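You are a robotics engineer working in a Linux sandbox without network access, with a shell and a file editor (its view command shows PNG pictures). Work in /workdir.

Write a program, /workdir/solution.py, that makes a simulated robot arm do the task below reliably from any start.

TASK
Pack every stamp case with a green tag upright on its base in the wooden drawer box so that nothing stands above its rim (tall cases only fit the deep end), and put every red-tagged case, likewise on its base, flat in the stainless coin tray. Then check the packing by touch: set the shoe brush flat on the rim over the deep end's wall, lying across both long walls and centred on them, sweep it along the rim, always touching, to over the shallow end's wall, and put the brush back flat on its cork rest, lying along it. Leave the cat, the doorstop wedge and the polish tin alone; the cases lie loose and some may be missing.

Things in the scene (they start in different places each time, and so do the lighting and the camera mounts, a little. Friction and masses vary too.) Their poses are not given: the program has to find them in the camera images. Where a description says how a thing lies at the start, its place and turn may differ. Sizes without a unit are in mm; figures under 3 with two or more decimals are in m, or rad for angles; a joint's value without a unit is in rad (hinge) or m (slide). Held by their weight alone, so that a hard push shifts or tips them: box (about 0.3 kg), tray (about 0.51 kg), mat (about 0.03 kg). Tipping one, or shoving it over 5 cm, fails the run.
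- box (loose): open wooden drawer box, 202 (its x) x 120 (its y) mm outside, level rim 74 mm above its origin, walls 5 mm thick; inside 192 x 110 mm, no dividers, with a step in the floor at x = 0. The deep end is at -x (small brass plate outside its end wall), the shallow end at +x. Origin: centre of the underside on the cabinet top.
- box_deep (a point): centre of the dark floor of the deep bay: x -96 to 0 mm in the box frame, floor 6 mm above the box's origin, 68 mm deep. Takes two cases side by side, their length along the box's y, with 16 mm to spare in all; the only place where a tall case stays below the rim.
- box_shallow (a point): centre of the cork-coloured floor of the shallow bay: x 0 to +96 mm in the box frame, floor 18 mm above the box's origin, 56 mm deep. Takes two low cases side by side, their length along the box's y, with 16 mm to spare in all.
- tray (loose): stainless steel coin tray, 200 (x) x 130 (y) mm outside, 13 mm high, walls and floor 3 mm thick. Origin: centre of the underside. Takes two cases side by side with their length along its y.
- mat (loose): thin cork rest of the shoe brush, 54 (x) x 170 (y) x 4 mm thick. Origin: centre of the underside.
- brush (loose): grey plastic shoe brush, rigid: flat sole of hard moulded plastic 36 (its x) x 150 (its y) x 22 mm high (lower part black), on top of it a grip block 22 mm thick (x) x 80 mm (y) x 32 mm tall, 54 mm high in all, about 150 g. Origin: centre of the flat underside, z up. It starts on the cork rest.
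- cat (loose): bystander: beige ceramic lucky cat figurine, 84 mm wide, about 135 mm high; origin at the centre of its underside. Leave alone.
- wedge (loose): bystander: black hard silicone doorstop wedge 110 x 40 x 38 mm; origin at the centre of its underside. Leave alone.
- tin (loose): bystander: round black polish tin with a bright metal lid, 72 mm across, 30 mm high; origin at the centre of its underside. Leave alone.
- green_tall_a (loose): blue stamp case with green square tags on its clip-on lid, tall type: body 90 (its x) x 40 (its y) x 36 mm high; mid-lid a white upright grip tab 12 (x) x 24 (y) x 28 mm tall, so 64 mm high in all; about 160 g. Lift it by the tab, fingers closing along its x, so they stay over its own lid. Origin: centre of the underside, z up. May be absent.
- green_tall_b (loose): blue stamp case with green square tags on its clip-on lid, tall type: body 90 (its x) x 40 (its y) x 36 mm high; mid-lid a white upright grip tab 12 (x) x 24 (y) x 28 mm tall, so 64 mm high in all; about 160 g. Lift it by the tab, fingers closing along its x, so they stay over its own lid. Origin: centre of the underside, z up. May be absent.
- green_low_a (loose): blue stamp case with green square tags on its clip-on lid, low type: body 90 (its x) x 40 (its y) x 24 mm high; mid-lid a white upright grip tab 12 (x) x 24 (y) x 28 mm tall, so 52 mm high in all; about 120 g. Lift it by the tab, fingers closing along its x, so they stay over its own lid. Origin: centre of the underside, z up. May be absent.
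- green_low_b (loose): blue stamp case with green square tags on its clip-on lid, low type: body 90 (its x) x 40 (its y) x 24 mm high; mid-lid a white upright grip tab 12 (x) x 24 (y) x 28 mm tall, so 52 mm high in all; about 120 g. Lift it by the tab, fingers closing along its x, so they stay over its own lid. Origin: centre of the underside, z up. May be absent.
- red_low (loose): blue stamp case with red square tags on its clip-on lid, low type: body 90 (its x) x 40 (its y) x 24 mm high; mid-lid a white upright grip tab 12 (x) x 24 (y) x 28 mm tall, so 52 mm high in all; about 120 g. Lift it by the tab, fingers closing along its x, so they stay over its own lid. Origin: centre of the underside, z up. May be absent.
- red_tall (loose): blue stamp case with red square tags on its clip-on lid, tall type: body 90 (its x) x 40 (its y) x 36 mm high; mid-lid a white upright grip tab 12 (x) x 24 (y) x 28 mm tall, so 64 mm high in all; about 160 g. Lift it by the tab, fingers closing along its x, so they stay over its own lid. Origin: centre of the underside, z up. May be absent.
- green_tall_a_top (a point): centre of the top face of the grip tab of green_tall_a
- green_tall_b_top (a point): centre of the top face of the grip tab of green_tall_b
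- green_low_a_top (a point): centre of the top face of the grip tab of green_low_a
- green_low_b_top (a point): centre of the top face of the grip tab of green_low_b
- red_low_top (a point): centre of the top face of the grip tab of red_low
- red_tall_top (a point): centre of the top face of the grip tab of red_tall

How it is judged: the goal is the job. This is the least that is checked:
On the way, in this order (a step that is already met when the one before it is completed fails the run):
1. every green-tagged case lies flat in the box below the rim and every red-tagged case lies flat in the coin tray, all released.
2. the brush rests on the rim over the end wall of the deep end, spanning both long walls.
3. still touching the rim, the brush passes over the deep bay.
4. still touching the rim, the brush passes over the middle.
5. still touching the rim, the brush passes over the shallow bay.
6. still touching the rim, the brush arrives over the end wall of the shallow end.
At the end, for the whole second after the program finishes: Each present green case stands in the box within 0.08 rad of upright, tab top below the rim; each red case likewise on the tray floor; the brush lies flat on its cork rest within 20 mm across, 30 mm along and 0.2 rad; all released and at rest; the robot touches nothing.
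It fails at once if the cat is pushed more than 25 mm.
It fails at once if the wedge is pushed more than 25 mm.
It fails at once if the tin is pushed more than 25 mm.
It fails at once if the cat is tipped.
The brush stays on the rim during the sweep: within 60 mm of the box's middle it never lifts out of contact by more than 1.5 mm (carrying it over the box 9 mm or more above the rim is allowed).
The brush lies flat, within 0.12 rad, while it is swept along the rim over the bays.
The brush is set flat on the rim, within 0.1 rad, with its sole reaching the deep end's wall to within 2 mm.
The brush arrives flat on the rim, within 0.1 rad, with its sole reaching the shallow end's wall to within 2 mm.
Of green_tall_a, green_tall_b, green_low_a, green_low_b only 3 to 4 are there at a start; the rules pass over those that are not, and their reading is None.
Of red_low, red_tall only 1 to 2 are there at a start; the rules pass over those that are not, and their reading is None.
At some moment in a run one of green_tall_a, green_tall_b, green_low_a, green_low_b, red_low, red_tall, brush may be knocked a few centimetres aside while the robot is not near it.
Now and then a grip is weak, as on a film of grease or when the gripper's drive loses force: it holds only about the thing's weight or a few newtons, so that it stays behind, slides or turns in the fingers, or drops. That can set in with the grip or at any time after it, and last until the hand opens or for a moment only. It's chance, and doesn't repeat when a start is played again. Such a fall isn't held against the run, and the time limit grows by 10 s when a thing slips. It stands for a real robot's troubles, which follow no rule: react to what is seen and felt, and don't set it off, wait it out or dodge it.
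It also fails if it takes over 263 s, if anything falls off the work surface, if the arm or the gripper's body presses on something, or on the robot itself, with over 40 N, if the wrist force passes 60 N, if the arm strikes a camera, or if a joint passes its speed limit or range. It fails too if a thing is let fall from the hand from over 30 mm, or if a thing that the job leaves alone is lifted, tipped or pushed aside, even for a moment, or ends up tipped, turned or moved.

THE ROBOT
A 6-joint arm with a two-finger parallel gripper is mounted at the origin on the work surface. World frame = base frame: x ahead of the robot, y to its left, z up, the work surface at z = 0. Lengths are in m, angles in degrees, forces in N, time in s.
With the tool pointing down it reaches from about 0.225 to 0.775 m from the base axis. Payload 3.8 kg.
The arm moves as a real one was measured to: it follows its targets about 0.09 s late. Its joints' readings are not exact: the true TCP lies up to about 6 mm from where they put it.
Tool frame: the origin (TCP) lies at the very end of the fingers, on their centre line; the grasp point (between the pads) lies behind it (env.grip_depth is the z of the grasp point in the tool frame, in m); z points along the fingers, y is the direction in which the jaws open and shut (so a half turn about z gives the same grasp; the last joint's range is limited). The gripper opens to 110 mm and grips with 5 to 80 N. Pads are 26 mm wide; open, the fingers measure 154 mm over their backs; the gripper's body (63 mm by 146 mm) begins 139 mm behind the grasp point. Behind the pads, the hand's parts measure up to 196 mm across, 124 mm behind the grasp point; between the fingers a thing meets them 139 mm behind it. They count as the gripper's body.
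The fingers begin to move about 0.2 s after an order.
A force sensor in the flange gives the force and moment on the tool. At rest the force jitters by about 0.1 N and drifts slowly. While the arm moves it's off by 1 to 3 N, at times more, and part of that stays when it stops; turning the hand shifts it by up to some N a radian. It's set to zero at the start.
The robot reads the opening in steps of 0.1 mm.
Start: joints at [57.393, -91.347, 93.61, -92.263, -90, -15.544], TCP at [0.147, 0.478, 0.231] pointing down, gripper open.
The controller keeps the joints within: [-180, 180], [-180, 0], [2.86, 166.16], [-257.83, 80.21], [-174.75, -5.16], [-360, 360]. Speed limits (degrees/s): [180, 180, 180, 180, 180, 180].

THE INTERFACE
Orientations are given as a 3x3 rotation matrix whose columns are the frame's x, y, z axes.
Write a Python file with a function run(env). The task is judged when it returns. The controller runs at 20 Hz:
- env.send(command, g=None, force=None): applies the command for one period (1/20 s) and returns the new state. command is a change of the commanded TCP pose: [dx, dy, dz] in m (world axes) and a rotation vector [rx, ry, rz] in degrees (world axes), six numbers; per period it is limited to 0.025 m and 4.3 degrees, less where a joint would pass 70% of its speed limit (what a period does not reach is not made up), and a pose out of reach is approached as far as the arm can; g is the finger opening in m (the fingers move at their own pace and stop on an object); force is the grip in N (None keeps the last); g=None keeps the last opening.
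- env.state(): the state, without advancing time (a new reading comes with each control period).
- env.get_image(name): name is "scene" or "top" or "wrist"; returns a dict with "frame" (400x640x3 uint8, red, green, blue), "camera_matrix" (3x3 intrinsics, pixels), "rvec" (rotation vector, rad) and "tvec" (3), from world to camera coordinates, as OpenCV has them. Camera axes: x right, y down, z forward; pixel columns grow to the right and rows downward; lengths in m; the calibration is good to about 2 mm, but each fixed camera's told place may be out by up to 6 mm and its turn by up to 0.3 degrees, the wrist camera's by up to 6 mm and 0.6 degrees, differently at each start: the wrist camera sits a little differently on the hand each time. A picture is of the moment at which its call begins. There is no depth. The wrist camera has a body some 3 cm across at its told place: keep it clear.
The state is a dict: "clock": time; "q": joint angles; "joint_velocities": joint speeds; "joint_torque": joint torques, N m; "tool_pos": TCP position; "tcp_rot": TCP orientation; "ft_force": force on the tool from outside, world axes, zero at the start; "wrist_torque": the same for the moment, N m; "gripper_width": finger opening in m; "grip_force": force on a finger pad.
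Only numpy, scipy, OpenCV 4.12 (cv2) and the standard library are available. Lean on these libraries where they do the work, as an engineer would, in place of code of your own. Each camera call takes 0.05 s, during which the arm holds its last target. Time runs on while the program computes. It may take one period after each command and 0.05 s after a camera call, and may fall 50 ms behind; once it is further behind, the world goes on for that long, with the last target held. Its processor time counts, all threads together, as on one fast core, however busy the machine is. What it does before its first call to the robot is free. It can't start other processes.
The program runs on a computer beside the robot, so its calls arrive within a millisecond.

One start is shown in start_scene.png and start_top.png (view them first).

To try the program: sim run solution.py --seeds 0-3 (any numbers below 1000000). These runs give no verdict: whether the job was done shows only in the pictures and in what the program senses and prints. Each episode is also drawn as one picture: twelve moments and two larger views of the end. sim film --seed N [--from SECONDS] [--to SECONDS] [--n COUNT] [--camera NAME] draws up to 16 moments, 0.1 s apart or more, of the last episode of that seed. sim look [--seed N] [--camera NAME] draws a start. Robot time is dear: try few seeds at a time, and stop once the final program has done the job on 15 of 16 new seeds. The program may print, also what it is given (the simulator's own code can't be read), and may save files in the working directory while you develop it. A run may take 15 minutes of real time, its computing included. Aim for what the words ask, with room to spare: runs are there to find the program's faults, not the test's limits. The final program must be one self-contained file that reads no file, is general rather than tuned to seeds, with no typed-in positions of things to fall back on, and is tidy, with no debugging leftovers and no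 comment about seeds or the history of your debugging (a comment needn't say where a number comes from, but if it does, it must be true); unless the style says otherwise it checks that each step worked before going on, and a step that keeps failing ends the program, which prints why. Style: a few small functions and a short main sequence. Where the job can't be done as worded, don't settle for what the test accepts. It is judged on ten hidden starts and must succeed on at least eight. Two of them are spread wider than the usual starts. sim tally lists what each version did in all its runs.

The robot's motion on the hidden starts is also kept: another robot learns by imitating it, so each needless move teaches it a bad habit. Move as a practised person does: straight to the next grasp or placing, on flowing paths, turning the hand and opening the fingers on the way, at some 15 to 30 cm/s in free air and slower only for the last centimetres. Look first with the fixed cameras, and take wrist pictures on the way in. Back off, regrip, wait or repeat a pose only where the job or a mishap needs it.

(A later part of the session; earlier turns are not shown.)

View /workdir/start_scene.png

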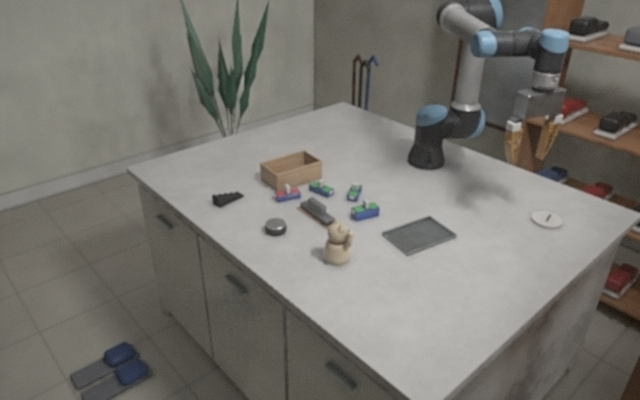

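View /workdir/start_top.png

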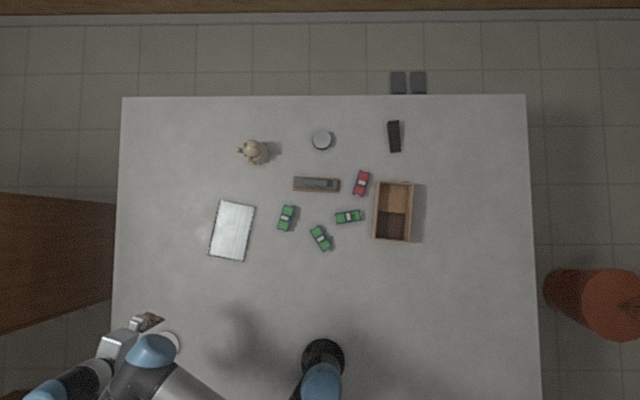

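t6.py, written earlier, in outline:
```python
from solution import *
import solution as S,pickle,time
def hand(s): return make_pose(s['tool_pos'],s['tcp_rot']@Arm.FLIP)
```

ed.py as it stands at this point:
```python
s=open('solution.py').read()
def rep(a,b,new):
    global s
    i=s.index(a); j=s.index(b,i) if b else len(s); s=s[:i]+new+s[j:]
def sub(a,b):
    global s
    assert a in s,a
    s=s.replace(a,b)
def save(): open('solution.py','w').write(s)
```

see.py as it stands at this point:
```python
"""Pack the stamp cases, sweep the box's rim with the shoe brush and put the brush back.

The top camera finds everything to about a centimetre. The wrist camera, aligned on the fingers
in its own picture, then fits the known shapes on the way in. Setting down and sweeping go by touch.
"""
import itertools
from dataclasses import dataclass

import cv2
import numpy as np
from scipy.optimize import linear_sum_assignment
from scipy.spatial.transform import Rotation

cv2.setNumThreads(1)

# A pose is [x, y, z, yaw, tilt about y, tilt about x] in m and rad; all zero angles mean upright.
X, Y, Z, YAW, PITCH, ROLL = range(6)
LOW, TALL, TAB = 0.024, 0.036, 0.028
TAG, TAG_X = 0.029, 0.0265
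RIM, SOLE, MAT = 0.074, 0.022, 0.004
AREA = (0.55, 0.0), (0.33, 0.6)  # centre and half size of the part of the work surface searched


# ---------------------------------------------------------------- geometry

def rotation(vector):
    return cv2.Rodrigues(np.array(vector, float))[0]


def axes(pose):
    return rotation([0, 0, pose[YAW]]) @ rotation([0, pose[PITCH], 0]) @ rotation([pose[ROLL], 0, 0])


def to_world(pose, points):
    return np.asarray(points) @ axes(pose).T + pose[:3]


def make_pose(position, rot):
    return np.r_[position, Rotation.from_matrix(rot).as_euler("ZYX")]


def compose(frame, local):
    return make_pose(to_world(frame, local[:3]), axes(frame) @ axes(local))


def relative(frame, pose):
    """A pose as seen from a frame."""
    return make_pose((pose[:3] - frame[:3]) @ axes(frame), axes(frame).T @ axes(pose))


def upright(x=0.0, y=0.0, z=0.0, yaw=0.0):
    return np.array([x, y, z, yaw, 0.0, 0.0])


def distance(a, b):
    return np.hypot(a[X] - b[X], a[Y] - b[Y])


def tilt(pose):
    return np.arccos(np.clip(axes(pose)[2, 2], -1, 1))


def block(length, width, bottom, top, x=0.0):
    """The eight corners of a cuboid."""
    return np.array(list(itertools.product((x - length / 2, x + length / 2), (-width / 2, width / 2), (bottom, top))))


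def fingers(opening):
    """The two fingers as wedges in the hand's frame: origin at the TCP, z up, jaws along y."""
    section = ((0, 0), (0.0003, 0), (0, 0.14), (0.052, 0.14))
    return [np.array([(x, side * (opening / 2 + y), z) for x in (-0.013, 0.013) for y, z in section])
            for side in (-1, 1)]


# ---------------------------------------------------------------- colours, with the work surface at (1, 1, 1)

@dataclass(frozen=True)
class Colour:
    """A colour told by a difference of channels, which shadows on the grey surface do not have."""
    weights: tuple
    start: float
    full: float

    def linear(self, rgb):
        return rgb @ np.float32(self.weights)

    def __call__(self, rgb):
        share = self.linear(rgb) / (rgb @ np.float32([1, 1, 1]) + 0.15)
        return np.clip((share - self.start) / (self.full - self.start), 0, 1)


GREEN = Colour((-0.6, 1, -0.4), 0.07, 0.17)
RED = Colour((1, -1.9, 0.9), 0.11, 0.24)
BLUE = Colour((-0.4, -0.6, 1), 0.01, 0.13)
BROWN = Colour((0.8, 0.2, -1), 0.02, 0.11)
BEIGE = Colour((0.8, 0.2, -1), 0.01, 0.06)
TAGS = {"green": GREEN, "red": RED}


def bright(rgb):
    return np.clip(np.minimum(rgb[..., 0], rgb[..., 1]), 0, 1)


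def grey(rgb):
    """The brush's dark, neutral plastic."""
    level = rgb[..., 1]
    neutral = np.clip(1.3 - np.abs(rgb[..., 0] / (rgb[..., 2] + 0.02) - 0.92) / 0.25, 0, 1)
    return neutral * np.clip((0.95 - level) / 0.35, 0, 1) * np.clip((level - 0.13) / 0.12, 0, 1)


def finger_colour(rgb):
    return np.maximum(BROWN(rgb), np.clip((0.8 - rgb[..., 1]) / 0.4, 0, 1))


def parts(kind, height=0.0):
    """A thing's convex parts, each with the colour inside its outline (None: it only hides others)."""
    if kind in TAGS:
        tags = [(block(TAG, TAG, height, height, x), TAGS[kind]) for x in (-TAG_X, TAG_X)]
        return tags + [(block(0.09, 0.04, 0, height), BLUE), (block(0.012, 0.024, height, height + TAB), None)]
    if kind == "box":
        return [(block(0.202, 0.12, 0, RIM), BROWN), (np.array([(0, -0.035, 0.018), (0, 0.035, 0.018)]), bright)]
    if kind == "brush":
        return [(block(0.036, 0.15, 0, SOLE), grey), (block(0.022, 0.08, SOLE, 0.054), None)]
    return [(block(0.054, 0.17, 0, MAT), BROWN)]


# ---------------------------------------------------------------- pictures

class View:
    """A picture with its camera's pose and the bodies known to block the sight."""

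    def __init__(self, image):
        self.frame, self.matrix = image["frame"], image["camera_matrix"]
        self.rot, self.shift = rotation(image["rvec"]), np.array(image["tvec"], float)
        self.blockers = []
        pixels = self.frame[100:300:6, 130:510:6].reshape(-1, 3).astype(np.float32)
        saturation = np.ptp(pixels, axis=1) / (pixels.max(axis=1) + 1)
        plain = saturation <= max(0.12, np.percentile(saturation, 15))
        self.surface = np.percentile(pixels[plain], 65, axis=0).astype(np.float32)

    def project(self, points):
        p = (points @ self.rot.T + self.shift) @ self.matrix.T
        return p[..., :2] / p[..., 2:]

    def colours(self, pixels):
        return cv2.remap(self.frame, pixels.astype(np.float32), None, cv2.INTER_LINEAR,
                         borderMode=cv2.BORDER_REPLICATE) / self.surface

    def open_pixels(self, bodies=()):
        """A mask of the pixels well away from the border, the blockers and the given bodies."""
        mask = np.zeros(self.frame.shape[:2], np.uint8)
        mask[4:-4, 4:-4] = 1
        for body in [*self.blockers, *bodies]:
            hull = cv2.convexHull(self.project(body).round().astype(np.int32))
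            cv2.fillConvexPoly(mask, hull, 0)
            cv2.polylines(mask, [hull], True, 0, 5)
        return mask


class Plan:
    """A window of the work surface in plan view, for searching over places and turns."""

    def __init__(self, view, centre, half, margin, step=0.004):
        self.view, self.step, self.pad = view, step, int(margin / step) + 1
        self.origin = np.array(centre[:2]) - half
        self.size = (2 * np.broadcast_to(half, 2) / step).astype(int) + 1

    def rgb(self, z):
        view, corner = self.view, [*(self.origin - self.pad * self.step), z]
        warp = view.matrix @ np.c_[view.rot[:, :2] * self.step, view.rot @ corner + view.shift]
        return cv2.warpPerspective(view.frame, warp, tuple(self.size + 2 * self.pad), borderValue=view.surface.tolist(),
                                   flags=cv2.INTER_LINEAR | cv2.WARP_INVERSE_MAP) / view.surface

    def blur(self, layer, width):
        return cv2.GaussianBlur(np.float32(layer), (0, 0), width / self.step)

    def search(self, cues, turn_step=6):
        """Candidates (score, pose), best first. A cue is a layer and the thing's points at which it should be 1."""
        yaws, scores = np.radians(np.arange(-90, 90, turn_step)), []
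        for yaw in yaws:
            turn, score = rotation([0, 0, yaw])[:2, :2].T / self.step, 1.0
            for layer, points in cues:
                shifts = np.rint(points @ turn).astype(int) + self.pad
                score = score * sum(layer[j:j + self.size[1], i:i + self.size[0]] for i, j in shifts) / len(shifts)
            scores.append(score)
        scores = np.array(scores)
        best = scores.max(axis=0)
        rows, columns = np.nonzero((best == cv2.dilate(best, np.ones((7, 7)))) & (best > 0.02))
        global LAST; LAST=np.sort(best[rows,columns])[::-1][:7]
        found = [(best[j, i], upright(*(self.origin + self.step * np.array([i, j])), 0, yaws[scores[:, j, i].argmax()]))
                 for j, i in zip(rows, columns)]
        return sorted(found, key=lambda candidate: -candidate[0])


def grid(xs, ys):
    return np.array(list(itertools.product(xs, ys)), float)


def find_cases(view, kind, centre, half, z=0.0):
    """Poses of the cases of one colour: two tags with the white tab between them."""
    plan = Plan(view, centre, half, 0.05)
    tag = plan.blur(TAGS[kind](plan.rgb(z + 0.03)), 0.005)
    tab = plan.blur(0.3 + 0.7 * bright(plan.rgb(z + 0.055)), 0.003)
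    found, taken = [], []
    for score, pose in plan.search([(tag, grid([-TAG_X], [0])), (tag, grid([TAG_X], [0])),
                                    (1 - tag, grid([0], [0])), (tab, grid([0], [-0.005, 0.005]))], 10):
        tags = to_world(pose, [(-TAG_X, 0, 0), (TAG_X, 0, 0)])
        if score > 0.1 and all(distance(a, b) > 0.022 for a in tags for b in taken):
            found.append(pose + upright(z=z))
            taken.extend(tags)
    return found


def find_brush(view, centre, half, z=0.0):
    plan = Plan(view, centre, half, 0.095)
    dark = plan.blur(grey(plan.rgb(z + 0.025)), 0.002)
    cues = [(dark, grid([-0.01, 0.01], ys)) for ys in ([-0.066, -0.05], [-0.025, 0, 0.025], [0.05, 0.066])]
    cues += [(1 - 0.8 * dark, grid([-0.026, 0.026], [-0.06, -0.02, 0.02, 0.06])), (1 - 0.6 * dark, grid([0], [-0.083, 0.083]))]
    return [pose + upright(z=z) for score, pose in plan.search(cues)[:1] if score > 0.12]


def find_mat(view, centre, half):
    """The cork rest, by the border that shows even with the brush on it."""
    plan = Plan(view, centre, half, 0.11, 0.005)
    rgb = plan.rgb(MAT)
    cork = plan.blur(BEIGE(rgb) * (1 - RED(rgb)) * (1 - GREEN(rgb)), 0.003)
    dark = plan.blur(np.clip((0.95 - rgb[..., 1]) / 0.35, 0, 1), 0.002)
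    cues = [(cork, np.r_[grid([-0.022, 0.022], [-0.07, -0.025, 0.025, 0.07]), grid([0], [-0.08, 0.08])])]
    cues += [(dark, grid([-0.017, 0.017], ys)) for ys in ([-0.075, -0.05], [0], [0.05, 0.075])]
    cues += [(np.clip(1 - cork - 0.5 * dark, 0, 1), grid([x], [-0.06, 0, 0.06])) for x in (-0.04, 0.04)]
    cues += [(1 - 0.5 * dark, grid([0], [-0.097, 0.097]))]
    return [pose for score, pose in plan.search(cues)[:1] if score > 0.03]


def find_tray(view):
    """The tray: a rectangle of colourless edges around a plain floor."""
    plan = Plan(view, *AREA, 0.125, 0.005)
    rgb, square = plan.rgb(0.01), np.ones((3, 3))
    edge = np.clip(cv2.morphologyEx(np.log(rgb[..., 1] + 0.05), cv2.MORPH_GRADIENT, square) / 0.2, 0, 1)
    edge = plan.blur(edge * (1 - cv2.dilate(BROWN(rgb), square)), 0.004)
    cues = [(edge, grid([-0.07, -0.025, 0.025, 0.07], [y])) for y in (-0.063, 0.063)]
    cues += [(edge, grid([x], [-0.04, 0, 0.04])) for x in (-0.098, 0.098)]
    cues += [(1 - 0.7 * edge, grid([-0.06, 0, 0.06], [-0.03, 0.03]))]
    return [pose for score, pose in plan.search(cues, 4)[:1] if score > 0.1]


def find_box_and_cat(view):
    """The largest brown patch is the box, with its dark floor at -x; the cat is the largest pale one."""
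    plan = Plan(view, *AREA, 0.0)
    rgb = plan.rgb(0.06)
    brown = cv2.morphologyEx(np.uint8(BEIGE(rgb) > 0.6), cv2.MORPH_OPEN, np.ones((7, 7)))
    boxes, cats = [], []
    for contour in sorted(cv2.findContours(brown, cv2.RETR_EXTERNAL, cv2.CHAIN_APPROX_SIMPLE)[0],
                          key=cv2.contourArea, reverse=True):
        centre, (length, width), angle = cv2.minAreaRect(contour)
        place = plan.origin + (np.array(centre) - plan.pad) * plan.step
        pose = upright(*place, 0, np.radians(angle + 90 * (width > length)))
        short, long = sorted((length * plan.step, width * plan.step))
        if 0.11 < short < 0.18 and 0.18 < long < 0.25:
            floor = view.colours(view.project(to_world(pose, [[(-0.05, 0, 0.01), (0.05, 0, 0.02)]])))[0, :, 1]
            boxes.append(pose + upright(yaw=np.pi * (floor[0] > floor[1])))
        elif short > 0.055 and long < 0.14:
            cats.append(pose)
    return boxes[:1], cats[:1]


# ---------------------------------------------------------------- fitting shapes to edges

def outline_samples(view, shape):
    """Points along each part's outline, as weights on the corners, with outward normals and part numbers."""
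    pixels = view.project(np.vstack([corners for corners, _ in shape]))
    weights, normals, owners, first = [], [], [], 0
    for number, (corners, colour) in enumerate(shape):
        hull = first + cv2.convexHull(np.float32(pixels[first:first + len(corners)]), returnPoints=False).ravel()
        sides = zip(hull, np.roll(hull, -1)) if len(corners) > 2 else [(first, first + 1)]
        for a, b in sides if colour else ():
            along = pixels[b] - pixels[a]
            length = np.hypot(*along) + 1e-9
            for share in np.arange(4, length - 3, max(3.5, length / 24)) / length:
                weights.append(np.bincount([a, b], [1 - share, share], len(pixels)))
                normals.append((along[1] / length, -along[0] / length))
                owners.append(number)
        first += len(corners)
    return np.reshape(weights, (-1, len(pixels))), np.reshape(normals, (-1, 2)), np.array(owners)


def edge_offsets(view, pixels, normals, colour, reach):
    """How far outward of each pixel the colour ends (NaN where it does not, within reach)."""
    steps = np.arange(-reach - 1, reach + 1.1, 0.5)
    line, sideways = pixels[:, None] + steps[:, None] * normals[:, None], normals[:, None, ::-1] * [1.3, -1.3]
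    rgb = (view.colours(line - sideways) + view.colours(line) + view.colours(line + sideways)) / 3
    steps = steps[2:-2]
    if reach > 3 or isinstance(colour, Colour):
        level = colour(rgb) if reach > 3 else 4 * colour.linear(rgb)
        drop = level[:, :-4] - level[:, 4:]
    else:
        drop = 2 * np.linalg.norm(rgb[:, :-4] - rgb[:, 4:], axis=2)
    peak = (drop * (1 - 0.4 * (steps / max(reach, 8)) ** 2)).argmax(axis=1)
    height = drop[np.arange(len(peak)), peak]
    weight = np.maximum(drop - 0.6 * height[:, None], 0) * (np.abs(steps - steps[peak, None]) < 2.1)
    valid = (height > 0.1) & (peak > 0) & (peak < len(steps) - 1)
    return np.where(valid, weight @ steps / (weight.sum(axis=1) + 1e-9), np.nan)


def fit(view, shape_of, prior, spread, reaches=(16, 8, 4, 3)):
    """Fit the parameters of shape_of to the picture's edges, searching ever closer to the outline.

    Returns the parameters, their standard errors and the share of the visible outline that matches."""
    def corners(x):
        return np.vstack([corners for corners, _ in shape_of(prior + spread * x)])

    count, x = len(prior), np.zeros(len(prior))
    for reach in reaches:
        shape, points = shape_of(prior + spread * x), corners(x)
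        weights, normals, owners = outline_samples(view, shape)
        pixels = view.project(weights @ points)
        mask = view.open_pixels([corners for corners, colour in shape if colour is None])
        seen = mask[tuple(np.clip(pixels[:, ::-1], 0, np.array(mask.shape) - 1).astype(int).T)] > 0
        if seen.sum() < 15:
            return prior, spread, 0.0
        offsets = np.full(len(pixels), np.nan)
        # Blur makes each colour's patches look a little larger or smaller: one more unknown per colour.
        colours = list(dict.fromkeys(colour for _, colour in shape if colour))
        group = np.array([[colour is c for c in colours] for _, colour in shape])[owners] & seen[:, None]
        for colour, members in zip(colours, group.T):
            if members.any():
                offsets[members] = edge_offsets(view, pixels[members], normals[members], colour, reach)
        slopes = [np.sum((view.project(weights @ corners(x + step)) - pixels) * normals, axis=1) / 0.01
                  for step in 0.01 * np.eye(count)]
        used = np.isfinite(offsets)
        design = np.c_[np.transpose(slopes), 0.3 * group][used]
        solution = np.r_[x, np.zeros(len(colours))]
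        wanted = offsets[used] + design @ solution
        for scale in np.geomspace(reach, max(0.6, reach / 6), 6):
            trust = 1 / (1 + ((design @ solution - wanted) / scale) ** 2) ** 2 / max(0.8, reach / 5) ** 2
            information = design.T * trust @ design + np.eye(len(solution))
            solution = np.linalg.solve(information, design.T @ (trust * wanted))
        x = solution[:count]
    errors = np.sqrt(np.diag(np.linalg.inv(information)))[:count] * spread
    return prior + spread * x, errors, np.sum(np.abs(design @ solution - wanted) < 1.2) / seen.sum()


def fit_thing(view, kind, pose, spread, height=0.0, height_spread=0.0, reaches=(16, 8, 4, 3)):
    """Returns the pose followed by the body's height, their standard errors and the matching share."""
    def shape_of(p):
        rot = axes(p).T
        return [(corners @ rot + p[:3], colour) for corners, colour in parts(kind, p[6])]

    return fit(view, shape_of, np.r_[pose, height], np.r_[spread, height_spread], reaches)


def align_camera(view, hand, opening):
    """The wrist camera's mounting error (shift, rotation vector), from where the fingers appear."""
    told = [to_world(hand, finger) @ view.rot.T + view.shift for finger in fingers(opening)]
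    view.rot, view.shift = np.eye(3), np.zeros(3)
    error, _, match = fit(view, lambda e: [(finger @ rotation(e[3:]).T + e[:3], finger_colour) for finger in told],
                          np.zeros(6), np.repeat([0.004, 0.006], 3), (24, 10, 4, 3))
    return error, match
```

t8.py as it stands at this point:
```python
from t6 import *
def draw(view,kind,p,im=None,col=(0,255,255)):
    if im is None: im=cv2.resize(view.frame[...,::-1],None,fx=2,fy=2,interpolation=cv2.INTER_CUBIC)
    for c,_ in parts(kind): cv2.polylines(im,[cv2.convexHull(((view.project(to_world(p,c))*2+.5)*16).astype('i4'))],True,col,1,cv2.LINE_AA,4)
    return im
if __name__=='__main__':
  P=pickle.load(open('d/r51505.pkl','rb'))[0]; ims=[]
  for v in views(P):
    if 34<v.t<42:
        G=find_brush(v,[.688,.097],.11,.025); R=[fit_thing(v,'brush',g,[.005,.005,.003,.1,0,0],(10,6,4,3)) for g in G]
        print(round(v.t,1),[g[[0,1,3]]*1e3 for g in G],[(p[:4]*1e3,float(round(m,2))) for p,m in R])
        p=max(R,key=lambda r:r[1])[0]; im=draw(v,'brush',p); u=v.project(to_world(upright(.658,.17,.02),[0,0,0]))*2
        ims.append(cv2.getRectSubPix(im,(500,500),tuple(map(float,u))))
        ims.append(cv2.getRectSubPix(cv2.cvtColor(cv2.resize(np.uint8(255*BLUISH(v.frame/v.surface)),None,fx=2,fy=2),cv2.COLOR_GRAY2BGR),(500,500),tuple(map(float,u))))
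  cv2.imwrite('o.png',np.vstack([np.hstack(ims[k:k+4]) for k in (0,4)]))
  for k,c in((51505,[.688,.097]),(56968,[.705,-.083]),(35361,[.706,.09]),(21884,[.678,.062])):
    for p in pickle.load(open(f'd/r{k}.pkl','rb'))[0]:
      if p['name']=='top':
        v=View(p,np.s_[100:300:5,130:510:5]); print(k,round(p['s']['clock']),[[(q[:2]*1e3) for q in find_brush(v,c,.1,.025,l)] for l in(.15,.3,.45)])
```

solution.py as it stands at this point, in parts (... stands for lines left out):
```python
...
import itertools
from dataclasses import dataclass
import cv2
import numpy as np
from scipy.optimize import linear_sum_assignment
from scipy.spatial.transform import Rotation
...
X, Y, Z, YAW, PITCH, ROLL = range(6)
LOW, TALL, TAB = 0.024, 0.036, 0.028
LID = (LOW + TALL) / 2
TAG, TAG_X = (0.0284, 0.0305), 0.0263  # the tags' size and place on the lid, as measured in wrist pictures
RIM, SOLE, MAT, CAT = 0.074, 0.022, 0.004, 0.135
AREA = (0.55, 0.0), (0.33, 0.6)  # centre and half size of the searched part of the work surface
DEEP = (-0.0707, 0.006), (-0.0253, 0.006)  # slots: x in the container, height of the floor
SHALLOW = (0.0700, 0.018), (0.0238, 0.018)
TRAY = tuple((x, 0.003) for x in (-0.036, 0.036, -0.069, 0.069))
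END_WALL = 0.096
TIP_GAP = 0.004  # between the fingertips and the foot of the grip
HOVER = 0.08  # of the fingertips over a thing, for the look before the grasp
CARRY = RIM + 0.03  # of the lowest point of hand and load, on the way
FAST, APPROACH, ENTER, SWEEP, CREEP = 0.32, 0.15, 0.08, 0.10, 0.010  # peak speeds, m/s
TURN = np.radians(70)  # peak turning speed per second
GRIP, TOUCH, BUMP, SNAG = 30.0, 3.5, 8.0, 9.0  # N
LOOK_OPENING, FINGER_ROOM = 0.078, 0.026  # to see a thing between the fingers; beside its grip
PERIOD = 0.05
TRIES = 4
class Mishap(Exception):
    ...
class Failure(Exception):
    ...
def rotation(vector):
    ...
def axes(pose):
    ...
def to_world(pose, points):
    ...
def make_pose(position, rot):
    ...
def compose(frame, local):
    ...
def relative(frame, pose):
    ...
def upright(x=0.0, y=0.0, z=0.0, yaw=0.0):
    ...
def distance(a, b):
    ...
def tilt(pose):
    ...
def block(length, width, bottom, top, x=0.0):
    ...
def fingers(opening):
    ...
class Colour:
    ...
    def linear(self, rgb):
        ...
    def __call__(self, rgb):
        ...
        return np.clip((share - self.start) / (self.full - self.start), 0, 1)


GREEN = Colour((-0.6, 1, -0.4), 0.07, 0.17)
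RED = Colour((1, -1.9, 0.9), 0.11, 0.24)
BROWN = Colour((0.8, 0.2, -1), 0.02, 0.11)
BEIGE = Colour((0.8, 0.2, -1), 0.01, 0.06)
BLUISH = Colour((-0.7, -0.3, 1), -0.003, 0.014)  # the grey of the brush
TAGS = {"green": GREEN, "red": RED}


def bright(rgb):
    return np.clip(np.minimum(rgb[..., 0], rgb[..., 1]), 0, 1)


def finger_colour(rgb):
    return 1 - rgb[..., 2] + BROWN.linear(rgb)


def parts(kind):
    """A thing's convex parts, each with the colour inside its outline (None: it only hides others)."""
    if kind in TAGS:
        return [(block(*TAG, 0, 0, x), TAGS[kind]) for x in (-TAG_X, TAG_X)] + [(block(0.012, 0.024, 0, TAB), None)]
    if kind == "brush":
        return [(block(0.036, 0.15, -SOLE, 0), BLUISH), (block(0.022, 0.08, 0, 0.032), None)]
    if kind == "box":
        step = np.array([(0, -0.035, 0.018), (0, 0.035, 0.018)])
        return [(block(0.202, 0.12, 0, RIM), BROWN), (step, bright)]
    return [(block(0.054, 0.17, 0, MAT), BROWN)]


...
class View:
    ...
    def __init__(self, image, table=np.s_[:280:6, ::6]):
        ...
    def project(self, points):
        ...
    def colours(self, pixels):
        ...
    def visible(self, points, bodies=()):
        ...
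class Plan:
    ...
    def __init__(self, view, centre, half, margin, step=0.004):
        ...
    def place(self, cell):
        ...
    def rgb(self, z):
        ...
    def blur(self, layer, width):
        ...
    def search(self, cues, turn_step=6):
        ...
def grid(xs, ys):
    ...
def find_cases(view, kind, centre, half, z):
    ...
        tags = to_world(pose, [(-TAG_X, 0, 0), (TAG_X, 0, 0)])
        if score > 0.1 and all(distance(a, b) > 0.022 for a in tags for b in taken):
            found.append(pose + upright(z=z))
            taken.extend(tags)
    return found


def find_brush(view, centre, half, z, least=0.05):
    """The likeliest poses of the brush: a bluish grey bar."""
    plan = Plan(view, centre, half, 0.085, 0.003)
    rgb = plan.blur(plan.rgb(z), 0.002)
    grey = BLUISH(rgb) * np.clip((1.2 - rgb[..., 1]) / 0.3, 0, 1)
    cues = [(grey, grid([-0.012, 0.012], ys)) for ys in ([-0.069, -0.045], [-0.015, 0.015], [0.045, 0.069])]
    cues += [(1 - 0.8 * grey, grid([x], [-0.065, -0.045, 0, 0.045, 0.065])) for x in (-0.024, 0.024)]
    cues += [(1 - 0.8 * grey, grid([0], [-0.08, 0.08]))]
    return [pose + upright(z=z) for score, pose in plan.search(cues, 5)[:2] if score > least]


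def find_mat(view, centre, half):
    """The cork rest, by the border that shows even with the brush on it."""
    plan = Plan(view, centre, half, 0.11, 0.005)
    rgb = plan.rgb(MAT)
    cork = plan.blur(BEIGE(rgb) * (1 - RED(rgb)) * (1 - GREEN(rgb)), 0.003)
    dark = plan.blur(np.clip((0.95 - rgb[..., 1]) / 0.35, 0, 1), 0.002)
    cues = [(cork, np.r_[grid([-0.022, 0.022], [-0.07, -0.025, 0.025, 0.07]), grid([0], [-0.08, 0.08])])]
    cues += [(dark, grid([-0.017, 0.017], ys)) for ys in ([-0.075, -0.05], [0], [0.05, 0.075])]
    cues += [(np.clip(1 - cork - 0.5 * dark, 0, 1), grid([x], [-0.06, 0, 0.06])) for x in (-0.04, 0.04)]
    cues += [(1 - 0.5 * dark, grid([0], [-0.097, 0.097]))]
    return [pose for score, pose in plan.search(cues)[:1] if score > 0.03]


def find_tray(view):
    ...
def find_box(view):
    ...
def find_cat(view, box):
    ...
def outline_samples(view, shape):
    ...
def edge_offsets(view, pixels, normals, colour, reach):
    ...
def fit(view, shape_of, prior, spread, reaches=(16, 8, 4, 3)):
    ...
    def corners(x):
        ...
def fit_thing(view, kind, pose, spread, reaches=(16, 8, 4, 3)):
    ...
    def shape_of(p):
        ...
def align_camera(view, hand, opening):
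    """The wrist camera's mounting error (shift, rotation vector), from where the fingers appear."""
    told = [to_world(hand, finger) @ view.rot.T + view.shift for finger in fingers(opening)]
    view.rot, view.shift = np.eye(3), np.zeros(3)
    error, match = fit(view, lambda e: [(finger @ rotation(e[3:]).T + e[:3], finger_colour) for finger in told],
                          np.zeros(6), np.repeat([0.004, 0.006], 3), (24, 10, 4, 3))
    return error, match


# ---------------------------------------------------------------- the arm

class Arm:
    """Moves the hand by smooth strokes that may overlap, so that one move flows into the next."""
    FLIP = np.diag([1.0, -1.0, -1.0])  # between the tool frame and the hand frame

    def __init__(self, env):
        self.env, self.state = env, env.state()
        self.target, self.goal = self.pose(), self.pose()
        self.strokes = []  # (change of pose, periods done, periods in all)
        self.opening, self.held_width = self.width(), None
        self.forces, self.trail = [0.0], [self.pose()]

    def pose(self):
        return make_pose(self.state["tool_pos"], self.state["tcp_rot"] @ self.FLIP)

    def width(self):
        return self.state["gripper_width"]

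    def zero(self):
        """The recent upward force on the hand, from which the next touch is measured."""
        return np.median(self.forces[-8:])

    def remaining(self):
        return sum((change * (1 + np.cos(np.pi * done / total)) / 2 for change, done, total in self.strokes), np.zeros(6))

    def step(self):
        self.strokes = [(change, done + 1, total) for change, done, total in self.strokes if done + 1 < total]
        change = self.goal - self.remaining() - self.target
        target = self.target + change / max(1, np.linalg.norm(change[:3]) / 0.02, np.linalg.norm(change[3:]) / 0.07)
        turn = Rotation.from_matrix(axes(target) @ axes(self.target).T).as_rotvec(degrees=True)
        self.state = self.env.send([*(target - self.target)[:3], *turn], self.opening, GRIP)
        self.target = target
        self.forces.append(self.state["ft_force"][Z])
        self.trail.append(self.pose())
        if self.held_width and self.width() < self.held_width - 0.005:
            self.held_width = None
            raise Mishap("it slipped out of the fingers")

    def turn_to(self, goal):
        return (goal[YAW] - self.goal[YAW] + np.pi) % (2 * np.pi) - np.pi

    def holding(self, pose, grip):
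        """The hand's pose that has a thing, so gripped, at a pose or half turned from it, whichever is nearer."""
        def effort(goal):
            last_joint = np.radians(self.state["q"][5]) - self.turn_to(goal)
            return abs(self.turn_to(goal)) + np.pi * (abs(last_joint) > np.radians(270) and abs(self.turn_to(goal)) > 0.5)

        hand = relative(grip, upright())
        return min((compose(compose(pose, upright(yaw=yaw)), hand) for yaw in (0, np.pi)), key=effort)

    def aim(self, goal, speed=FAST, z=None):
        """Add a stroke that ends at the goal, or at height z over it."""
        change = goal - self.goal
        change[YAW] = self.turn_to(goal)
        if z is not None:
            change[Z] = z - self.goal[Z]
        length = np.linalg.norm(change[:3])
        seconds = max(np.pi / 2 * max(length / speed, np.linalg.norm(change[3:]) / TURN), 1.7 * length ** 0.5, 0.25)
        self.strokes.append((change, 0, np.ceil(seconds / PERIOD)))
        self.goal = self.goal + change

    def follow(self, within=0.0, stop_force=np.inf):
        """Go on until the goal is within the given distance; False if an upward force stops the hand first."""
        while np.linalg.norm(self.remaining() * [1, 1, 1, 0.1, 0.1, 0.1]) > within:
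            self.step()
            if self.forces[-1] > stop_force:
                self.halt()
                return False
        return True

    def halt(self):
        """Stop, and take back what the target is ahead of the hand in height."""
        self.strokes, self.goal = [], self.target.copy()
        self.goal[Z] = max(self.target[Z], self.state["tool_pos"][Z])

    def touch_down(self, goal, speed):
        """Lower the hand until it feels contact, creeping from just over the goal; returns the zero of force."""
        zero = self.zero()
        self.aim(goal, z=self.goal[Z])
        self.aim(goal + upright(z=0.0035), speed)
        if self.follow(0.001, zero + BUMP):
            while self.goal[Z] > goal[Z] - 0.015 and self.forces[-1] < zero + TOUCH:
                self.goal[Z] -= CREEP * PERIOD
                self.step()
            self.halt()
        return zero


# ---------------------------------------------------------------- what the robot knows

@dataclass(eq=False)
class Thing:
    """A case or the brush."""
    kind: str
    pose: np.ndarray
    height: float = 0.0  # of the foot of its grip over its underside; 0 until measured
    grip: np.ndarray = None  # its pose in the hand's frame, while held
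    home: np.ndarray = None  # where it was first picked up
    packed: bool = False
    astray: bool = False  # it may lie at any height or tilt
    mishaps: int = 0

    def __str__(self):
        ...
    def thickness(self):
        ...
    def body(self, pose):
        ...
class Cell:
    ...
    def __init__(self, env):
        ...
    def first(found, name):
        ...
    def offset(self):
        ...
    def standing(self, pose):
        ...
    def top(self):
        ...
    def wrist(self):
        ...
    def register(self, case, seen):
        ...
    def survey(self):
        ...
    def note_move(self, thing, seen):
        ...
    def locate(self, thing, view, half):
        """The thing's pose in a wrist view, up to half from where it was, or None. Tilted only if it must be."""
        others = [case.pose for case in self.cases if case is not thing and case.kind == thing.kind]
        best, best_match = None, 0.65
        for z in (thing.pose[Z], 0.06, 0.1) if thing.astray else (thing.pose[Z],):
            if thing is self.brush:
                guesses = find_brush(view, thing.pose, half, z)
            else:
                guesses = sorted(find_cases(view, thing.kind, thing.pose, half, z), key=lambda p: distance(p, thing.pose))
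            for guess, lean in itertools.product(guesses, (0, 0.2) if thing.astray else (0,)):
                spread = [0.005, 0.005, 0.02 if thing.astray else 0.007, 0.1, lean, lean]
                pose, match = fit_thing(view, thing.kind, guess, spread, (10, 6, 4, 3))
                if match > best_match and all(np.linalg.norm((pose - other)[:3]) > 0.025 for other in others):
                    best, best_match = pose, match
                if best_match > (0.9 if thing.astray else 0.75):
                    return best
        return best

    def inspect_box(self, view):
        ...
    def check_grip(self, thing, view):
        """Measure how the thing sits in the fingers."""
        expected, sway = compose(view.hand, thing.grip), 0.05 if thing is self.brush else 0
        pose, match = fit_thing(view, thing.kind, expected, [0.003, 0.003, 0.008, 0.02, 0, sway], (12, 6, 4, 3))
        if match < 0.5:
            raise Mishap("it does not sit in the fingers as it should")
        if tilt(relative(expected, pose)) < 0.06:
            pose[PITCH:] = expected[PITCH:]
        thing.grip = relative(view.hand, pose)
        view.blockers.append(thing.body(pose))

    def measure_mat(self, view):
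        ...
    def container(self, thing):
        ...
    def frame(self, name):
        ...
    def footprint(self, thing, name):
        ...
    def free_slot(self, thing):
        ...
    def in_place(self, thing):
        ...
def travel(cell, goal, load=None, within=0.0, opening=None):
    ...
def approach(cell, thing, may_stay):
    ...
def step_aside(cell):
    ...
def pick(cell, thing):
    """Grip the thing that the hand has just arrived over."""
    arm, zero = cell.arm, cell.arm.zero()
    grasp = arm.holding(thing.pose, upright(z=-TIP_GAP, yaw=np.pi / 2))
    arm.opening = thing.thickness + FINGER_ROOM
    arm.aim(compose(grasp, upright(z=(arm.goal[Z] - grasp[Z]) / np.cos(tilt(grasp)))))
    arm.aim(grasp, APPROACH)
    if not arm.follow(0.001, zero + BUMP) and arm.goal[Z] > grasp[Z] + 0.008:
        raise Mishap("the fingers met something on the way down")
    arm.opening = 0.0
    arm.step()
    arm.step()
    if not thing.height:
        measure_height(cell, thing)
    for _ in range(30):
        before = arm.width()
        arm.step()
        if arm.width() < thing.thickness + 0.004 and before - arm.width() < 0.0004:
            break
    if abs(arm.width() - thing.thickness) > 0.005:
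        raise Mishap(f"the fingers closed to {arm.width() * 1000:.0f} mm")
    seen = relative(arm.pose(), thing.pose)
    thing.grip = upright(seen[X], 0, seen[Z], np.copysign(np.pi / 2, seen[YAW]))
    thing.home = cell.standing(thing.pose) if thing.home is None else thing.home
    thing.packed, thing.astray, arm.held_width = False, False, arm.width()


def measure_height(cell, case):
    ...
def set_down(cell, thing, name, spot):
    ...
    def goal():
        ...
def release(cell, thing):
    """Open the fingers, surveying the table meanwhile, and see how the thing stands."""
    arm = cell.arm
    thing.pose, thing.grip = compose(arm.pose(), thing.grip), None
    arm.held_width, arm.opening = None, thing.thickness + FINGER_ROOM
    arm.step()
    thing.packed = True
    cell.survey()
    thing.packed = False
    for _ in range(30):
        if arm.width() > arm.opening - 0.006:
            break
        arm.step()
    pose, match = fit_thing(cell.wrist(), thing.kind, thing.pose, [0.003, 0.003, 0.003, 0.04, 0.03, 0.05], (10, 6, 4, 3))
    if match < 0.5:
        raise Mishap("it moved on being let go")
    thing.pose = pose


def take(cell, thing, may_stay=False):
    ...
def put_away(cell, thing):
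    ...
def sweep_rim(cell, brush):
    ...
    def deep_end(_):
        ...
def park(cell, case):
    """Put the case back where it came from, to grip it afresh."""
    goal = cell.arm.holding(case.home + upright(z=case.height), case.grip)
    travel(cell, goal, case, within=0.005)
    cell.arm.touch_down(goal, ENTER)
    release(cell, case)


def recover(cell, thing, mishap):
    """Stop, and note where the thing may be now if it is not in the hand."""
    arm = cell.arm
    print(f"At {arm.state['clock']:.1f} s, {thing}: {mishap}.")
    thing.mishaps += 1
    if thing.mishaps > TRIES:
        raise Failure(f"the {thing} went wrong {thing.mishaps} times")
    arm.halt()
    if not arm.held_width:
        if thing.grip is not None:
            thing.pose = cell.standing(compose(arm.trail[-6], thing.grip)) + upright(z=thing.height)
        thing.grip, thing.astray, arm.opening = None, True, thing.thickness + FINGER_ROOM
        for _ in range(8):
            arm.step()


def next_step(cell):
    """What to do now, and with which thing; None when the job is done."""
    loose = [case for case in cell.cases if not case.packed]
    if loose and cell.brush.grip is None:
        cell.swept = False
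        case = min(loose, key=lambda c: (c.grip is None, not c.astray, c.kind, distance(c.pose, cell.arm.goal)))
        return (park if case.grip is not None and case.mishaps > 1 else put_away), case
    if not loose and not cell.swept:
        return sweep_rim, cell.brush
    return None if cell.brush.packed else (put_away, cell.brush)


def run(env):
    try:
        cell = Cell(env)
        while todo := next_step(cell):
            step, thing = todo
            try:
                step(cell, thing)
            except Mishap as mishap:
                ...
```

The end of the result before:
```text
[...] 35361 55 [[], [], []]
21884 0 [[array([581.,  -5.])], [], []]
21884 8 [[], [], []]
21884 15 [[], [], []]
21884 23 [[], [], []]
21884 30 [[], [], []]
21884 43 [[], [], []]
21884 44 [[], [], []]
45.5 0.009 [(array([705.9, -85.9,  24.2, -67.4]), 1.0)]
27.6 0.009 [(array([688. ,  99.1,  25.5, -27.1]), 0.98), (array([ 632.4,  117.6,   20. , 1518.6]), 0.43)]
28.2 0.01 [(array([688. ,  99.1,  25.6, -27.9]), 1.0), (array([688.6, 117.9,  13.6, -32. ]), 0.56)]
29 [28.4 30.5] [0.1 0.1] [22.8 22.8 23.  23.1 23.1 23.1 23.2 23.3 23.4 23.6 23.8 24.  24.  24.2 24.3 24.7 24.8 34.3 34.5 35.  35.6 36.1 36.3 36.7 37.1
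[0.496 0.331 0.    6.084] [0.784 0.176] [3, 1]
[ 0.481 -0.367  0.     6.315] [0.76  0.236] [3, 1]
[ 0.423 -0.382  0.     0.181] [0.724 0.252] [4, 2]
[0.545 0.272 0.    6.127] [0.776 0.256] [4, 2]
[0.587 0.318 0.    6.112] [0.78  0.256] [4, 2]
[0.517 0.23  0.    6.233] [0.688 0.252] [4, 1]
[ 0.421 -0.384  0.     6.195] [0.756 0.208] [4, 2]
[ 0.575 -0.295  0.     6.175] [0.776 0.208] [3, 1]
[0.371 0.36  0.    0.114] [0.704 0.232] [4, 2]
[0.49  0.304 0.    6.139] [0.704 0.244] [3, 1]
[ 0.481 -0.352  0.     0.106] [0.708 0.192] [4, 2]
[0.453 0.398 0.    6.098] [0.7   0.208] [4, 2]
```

```bash
cd /workdir; cat > t10.py <<'E'
from t6 import *
V=[]
for k,a,b in((51505,34,42),(56968,45,46),(35361,44,45),(21884,32,33),(51505,46,47),(51505,51.8,54),(35361,47,48),(35361,52,55),(56968,49,50)):
    V+=[v for v in views(pickle.load(open(f'd/r{k}.pkl','rb'))[0]) if a<v.t<b and (k==51505 and b<43 or True)]
G=[]
for v in V:
    if v.w>.03 and v.hand[2]>.08: G.append(find_brush(v,[.66,.17] if v.t<42 and v.t>34 else v.hand,.05,.025)[:1])
    else: G.append([min((compose(v.hand,upright(z=z,yaw=np.pi/2)) for z in([-.004] if not 46<v.t<47 and not 51.8<v.t<52.2 and not 53.2<v.t<53.6 else [-.016])),key=lambda p:0)])
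def mk(lo,hi):
    c=Colour((-.7,-.3,1),lo,hi); return lambda rgb:c(rgb)
for name,col in(('lin',BLUISH),('sat',mk(-.003,.014)),('wide',mk(-.012,.035)),('wider',mk(-.05,.04))):
  for d in(.022,.012,.004):
    S.parts=lambda k:[(block(.036,.15,-d,0),col),(block(.022,.08,0,.032),None)]
    R=[fit_thing(v,'brush',g[0],[.005,.005,.007,.1,0,0],(10,6,4,3)) for v,g in zip(V,G) if g]
    print(name,d,np.array([m for p,m in R])*100//1,np.array([p[2]-(g[0][2] if v.w<.03 else 0) for (p,m),v,g in zip(R,V,G)])*1e3)
E
python3 t10.py
```

```text
lin 0.022 [ 58.  71.  61.  81.  71. 100. 100.  66.  90.  83.  57.  29.  25.  74.] [  17.    17.9   22.3   24.6   24.4   23.9   25.5  106.2    3.1  -99.4  124.    22.8 -121.8  124.5]
lin 0.012 [ 53.  69.  75.  81.  71. 100. 100.  66.  90.  83.  57.  29.  28.  74.] [  22.    22.5   22.8   24.6   24.4   23.9   25.5  106.2    3.1  -99.4  124.    19.7 -122.1  124.5]
lin 0.004 [ 67.  64.  69.  81.  71. 100. 100.  66.  90.  83.  57.  28.  30.  74.] [  21.2   22.9   23.3   24.6   24.4   23.9   25.   106.2    3.1  -99.4  124.    20.5 -121.7  124.5]
sat 0.022 [73. 79. 65. 92. 82. 62. 71. 88. 82. 62. 53. 50. 62. 80.] [  18.6   18.1   20.9   24.    24.6   14.8   21.2  106.8    2.1 -100.5  123.1   18.2 -124.   124.3]
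sat 0.012 [63. 81. 67. 92. 82. 62. 71. 88. 82. 62. 53. 52. 61. 80.] [  22.5   21.3   22.1   24.    24.6   14.8   21.2  106.8    2.1 -100.5  123.1   18.1 -124.4  124.3]
sat 0.004 [80. 80. 67. 92. 82. 62. 63. 88. 82. 62. 53. 56. 61. 80.] [  23.9   24.3   22.3   24.    24.6   14.8   21.2  106.8    2.1 -100.5  123.1   17.3 -124.   124.3]
wide 0.022 [67. 86. 63. 98. 84. 71. 65. 84. 82. 69. 33. 31. 82. 67.] [  18.8   16.3   19.8   21.5   22.4   19.    21.9  105.6    1.7 -100.8  125.5   21.7 -144.   124.1]
wide 0.012 [67. 77. 71. 98. 84. 71. 73. 84. 82. 69. 33. 36. 82. 67.] [  21.2   19.6   19.2   21.5   22.4   19.    23.1  105.6    1.7 -100.8  125.5   21.7 -144.   124.1]
wide 0.004 [78. 79. 75. 98. 84. 71. 74. 84. 82. 69. 33. 35. 82. 67.] [  24.    23.3   20.5   21.5   22.4   19.    22.9  105.6    1.7 -100.8  125.5   21.7 -144.   124.1]
wider 0.022 [45. 64. 36. 67. 50. 98. 98. 39. 72. 87. 11. 30. 82.  9.] [  27.    19.3   23.8   24.5   25.    24.9   26.6  106.     3.4  -99.2  125.6   21.9 -131.8  126.3]
wider 0.012 [ 44.  62.  46.  67.  50.  98. 100.  39.  72.  87.  11.  30.  82.   9.] [  30.1   22.9   19.7   24.5   25.    24.9   26.4  106.     3.4  -99.2  125.6   21.9 -131.8  126.3]
wider 0.004 [41. 63. 48. 67. 50. 98. 98. 39. 72. 87. 11. 30. 82.  9.] [  26.8   25.6   22.1   24.5   25.    24.9   26.4  106.     3.4  -99.2  125.6   21.9 -131.8  126.3]
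```

```bash
cd /workdir; python3 - <<'E'
s=open('t10.py').read()
i=s.index('for name,col')
s=s[:i]+'''
old=lambda rgb:(1-BROWN(rgb))*np.clip((1.2-rgb[...,1])/.6,0,1)
def mix(w,lo,hi):
    c=Colour((-.7,-.3,1),lo,hi); return lambda rgb:(1-w)*old(rgb)+w*c(rgb)
for name,col in(('old',old),('.3',mix(.3,0,.02)),('.5',mix(.5,0,.02)),('.5w',mix(.5,0,.035)),('.7w',mix(.7,0,.035))):
  for d in(.022,.008):
    S.parts=lambda k:[(block(.036,.15,-d,0),col),(block(.022,.08,0,.032),None)]
    R=[fit_thing(v,'brush',g[0],[.005,.005,.007,.1,0,0],(10,6,4,3)) for v,g in zip(V,G) if g]
    print(name,d,np.array([m for p,m in R])*100//1,np.array([p[2]-(v.hand[2] if v.w<.03 else 0) for (p,m),v in zip(R,[v for v,g in zip(V,G) if g])])*1e3)
print([(round(v.t,1),len(g)) for v,g in zip(V,G)])
'''
open('t10.py','w').write(s)
E
python3 t10.py
```

```text
old 0.022 [ 44.  61.  42.  56.  56. 100. 100.  83. 100.  88.  56.  94.  96.  88.] [ 21.3  20.7  26.7  28.1  28.6  25.6  27.6 -22.4 -19.9  28.1  -3.1  -3.6  28.6  -3.2]
old 0.008 [ 44.  65.  40.  56.  56. 100. 100.  83. 100.  88.  56.  94.  96.  88.] [ 25.7  24.9  27.   28.1  28.6  25.6  27.5 -22.4 -19.9  28.1  -3.1  -3.6  28.6  -3.2]
.3 0.022 [ 53.  82.  76.  86.  59. 100. 100.  86.  98.  87.  53.  94.  96.  86.] [ 21.7  20.5  23.5  26.5  27.   25.4  27.6 -22.8 -19.9  27.6  -4.2  -3.7  28.5  -3.5]
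.3 0.008 [ 57.  85.  75.  86.  59. 100. 100.  86.  98.  87.  53.  94.  96.  86.] [ 25.   24.   24.2  26.5  27.   25.4  27.5 -22.8 -19.9  27.6  -4.2  -3.7  28.5  -3.5]
.5 0.022 [55. 80. 84. 78. 78. 92. 95. 84. 96. 83. 71. 96. 96. 80.] [ 20.1  19.6  23.9  23.9  25.1  23.   21.2 -23.  -22.2  23.7  -5.8  -3.6  28.5  -3.9]
.5 0.008 [60. 80. 69. 78. 78. 92. 94. 84. 96. 83. 71. 96. 96. 80.] [ 24.3  23.4  24.5  23.9  25.1  23.   21.  -23.  -22.2  23.7  -5.8  -3.6  28.5  -3.9]
.5w 0.022 [54. 82. 68. 89. 62. 98. 91. 83. 90. 89. 54. 96. 96. 82.] [ 21.3  20.2  23.2  26.5  26.8  25.4  27.6 -22.9 -19.8  25.6  -4.2  -3.6  28.5  -3.6]
.5w 0.008 [59. 83. 75. 89. 62. 98. 92. 83. 90. 89. 54. 96. 96. 82.] [ 24.7  24.5  24.4  26.5  26.8  25.4  27.7 -22.9 -19.8  25.6  -4.2  -3.6  28.5  -3.6]
.7w 0.022 [53. 64. 69. 76. 78. 94. 92. 81. 92. 82. 55. 82. 77. 78.] [ 16.5  16.9  21.1  23.   23.2  15.3  20.9 -23.2 -22.8  23.   -6.   -3.4  28.1  -4.1]
.7w 0.008 [50. 58. 69. 76. 78. 94. 86. 81. 92. 82. 55. 82. 77. 78.] [ 20.6  21.8  22.6  23.   23.2  15.3  20.8 -23.2 -22.8  23.   -6.   -3.4  28.1  -4.1]
[(34.5, 1), (35.0, 1), (36.9, 1), (41.3, 1), (41.8, 1), (45.5, 1), (44.2, 0), (32.8, 1), (46.4, 1), (51.9, 1), (53.4, 1), (47.3, 1), (52.8, 1), (54.5, 1), (49.5, 1)]
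```

```bash
cd /workdir; python3 - <<'E'
from ed import *
sub("(-0.7, -0.3, 1), -0.003, 0.014)  # the grey of the brush","(-0.7, -0.3, 1), -0.003, 0.018)")
sub('def finger_colour','''def grey(rgb):
    """The brush's plastic: darker and a little bluer than the work surface."""
    return 0.65 * (1 - BROWN(rgb)) * np.clip((1.2 - rgb[..., 1]) / 0.6, 0, 1) + 0.35 * BLUISH(rgb)


def finger_colour''')
sub('-SOLE, 0), BLUISH)','-0.008, 0), grey)')
rep('def find_brush','def find_mat','''def find_brush(view, centre, half, z, least=0.015):
    """The likeliest poses of the brush: a dark bar whose bluish tint tells it from shadows."""
    plan = Plan(view, centre, half, 0.085, 0.003)
    rgb = plan.rgb(z)
    dark, tint = plan.blur(grey(rgb), 0.001), plan.blur(BLUISH(rgb), 0.002)
    sides = grid([-0.024, 0.024], [-0.065, -0.045, 0, 0.045, 0.065])
    cues = [(tint, grid([-0.007, 0.007], ys)) for ys in ([-0.066, -0.05], [-0.015, 0.015], [0.05, 0.066])]
    cues += [(dark, grid([x], [-0.07, -0.03, 0.03, 0.07])) for x in (-0.014, 0.014)]
    cues += [(1 - 0.9 * tint, sides), (1 - 0.5 * dark, sides), (1 - 0.8 * tint, grid([0], [-0.08, 0.08]))]
    return [pose + upright(z=z) for score, pose in plan.search(cues, 5)[:2] if score > least]


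''')
sub("best, best_match = None, 0.65","best, best_match = None, 0.45 if thing is self.brush else 0.65")
sub("spread = [0.005, 0.005, 0.02 if thing.astray else 0.007, 0.1, lean, lean]","spread = [0.005, 0.005, 0.02 if thing.astray else 0.002 if thing is self.brush else 0.007, 0.1, lean, lean]")
sub("if match > best_match and","if match > best_match + 0.1 * (best is not None) and")
sub("if best_match > (0.9 if thing.astray else 0.75):","if best is not None and (best_match > 0.9 or not thing.astray):")
sub('''    if match < 0.5:
        raise Mishap("it moved''','''    if match < 0.35:
        raise Mishap("it moved''')
sub("(upright(x, 0","(upright(x, 0") if 0 else None
rep("def park","def recover",'''def park(cell, thing):
    """Put the thing back where it came from, to grip it afresh."""
    home = cell.frame("mat") + upright(z=MAT) if thing is cell.brush else thing.home
    goal = cell.arm.holding(home + upright(z=thing.height), thing.grip)
    travel(cell, goal, thing, within=0.005)
    cell.arm.touch_down(goal, ENTER)
    release(cell, thing)


''')
rep("def next_step","def run",'''def next_step(cell):
    """What to do now, and with which thing; None when the job is done."""
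    brush, loose = cell.brush, [case for case in cell.cases if not case.packed]
    for thing in loose + [brush]:
        if thing.grip is not None and thing.stuck > 1:
            return park, thing
    if loose and brush.grip is None:
        cell.swept = False
        return put_away, min(loose, key=lambda c: (c.grip is None, not c.astray, c.kind, distance(c.pose, cell.arm.goal)))
    if not loose and not cell.swept:
        return sweep_rim, brush
    return None if brush.packed else (put_away, brush)


''')
sub("    mishaps: int = 0\n","    mishaps: int = 0\n    stuck: int = 0  # mishaps since it was gripped\n")
sub("    thing.mishaps += 1\n","    thing.mishaps, thing.stuck = thing.mishaps + 1, thing.stuck + 1\n")
sub("thing.packed, thing.astray, arm.held_width = False, False, arm.width()","thing.packed, thing.astray, thing.stuck, arm.held_width = False, False, 0, arm.width()")
save()
E
sed -i 's/for l in(.15,.3,.45)/for l in(.05,.1,.2,.3)/' t8.py; python3 t8.py | grep -v '\[\[\], \[\], \[\], \[\]\]'; cat > t11.py <<'E'
from t6 import *
for k,a,b in((51505,34,42),(56968,45,46),(35361,44,45),(21884,32,33)):
  for v in views(pickle.load(open(f'd/r{k}.pkl','rb'))[0]):
    if a<v.t<b: print(k,[[g[[0,1,3]]*1e3 for g in find_brush(v,v.hand,.09,.025,l)] for l in(.015,.06,.2)])
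E
python3 t11.py
```

```text
34.5 [array([656., 173.,   0.]), array([ 650. ,  131. , -174.5])] [(array([660.2, 173.2,  25.6, -15.5]), 0.65), (array([ 653.6,  131. ,   25. , -144.6]), 0.12)]
35.0 [array([656., 173.,   0.]), array([653. , 128. , -87.3])] [(array([660.3, 173.4,  24.8, -21. ]), 0.82), (array([656.3, 127.7,  25.2, -89.9]), 0.2)]
36.9 [array([659., 170.,   0.]), array([653. , 128. , -87.3])] [(array([661.2, 170.5,  24.9,   5.4]), 0.69), (array([ 652.4,  128.1,   24.7, -147.1]), 0.18)]
41.3 [array([656., 170.,   0.]), array([ 650. ,  131. , -174.5])] [(array([659.2, 168.8,  26. ,  -2.6]), 0.91), (array([656.6, 130.5,  25.7, -52.7]), 0.29)]
41.8 [array([659., 170.,   0.]), array([653. , 131. , -87.3])] [(array([659.1, 168.8,  26.4,  -1.4]), 0.65), (array([658.9, 131.1,  28.9,   9.1]), 0.45)]
51505 0 [[array([687.,  96.]), array([636., 123.])], [array([687.,  96.])], [], []]
51505 8 [[array([687.,  96.]), array([636., 123.])], [array([687.,  96.])], [], []]
51505 16 [[array([690.,  96.]), array([636., 123.])], [array([690.,  96.])], [], []]
51505 25 [[array([690.,  96.])], [array([690.,  96.])], [], []]
51505 32 [[array([687.,  96.])], [array([687.,  96.])], [], []]
51505 39 [[array([657., 165.])], [array([657., 165.])], [array([657., 165.])], []]
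51505 53 [[array([624.,  84.]), array([762.,  96.])], [array([624.,  84.])], [], []]
51505 54 [[array([636.,  96.]), array([759., 138.])], [], [], []]
56968 57 [[array([644., -57.]), array([ 764., -123.])], [], [], []]
56968 58 [[array([656., -63.]), array([ 791., -138.])], [array([656., -63.])], [], []]
35361 7 [[array([609.,  86.]), array([606., 110.])], [array([609.,  86.])], [], []]
35361 54 [[array([792.,  89.]), array([621., 113.])], [], [], []]
35361 55 [[array([633., 110.]), array([648., 143.])], [], [], []]
21884 0 [[array([677.,  64.]), array([671., 112.])], [array([677.,  64.])], [array([677.,  64.])], []]
21884 8 [[array([677.,  64.]), array([578., -17.])], [array([677.,  64.]), array([578., -17.])], [], []]
21884 15 [[array([677.,  67.]), array([668., 112.])], [array([677.,  67.])], [], []]
21884 23 [[array([677.,  67.]), array([668., 115.])], [array([677.,  67.])], [], []]
21884 30 [[array([677.,  64.])], [array([677.,  64.])], [], []]
21884 43 [[array([677.,  70.]), array([749., 136.])], [], [], []]
21884 44 [[array([752.,  94.]), array([674., 124.])], [], [], []]
51505 [[array([658.6, 172.5,   0. ]), array([ 652.6,  121.5, -174.5])], [array([658.6, 172.5,   0. ])], [array([658.6, 172.5,   0. ])]]
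51505 [[array([658. , 171.8,   0. ]), array([ 652. ,  120.8, -174.5])], [array([658. , 171.8,   0. ])], [array([658. , 171.8,   0. ])]]
51505 [[array([657.6, 171.8,   0. ]), array([ 654.6,  129.8, -174.5])], [array([657.6, 171.8,   0. ])], [array([657.6, 171.8,   0. ])]]
51505 [[array([658.3, 168.2,   0. ]), array([ 649.3,  132.2, -174.5])], [array([658.3, 168.2,   0. ])], [array([658.3, 168.2,   0. ])]]
51505 [[array([658.3, 169.5,   0. ]), array([658.3, 211.5,   0. ])], [array([658.3, 169.5,   0. ])], [array([658.3, 169.5,   0. ])]]
56968 [[array([707.6, -83.4, -87.3]), array([707.6, -47.4, -87.3])], [array([707.6, -83.4, -87.3])], []]
35361 [[], [], []]
21884 [[array([672.5,  65.5, 174.5]), array([678.5,  26.5,  87.3])], [array([672.5,  65.5, 174.5])], [array([672.5,  65.5, 174.5])]]
```

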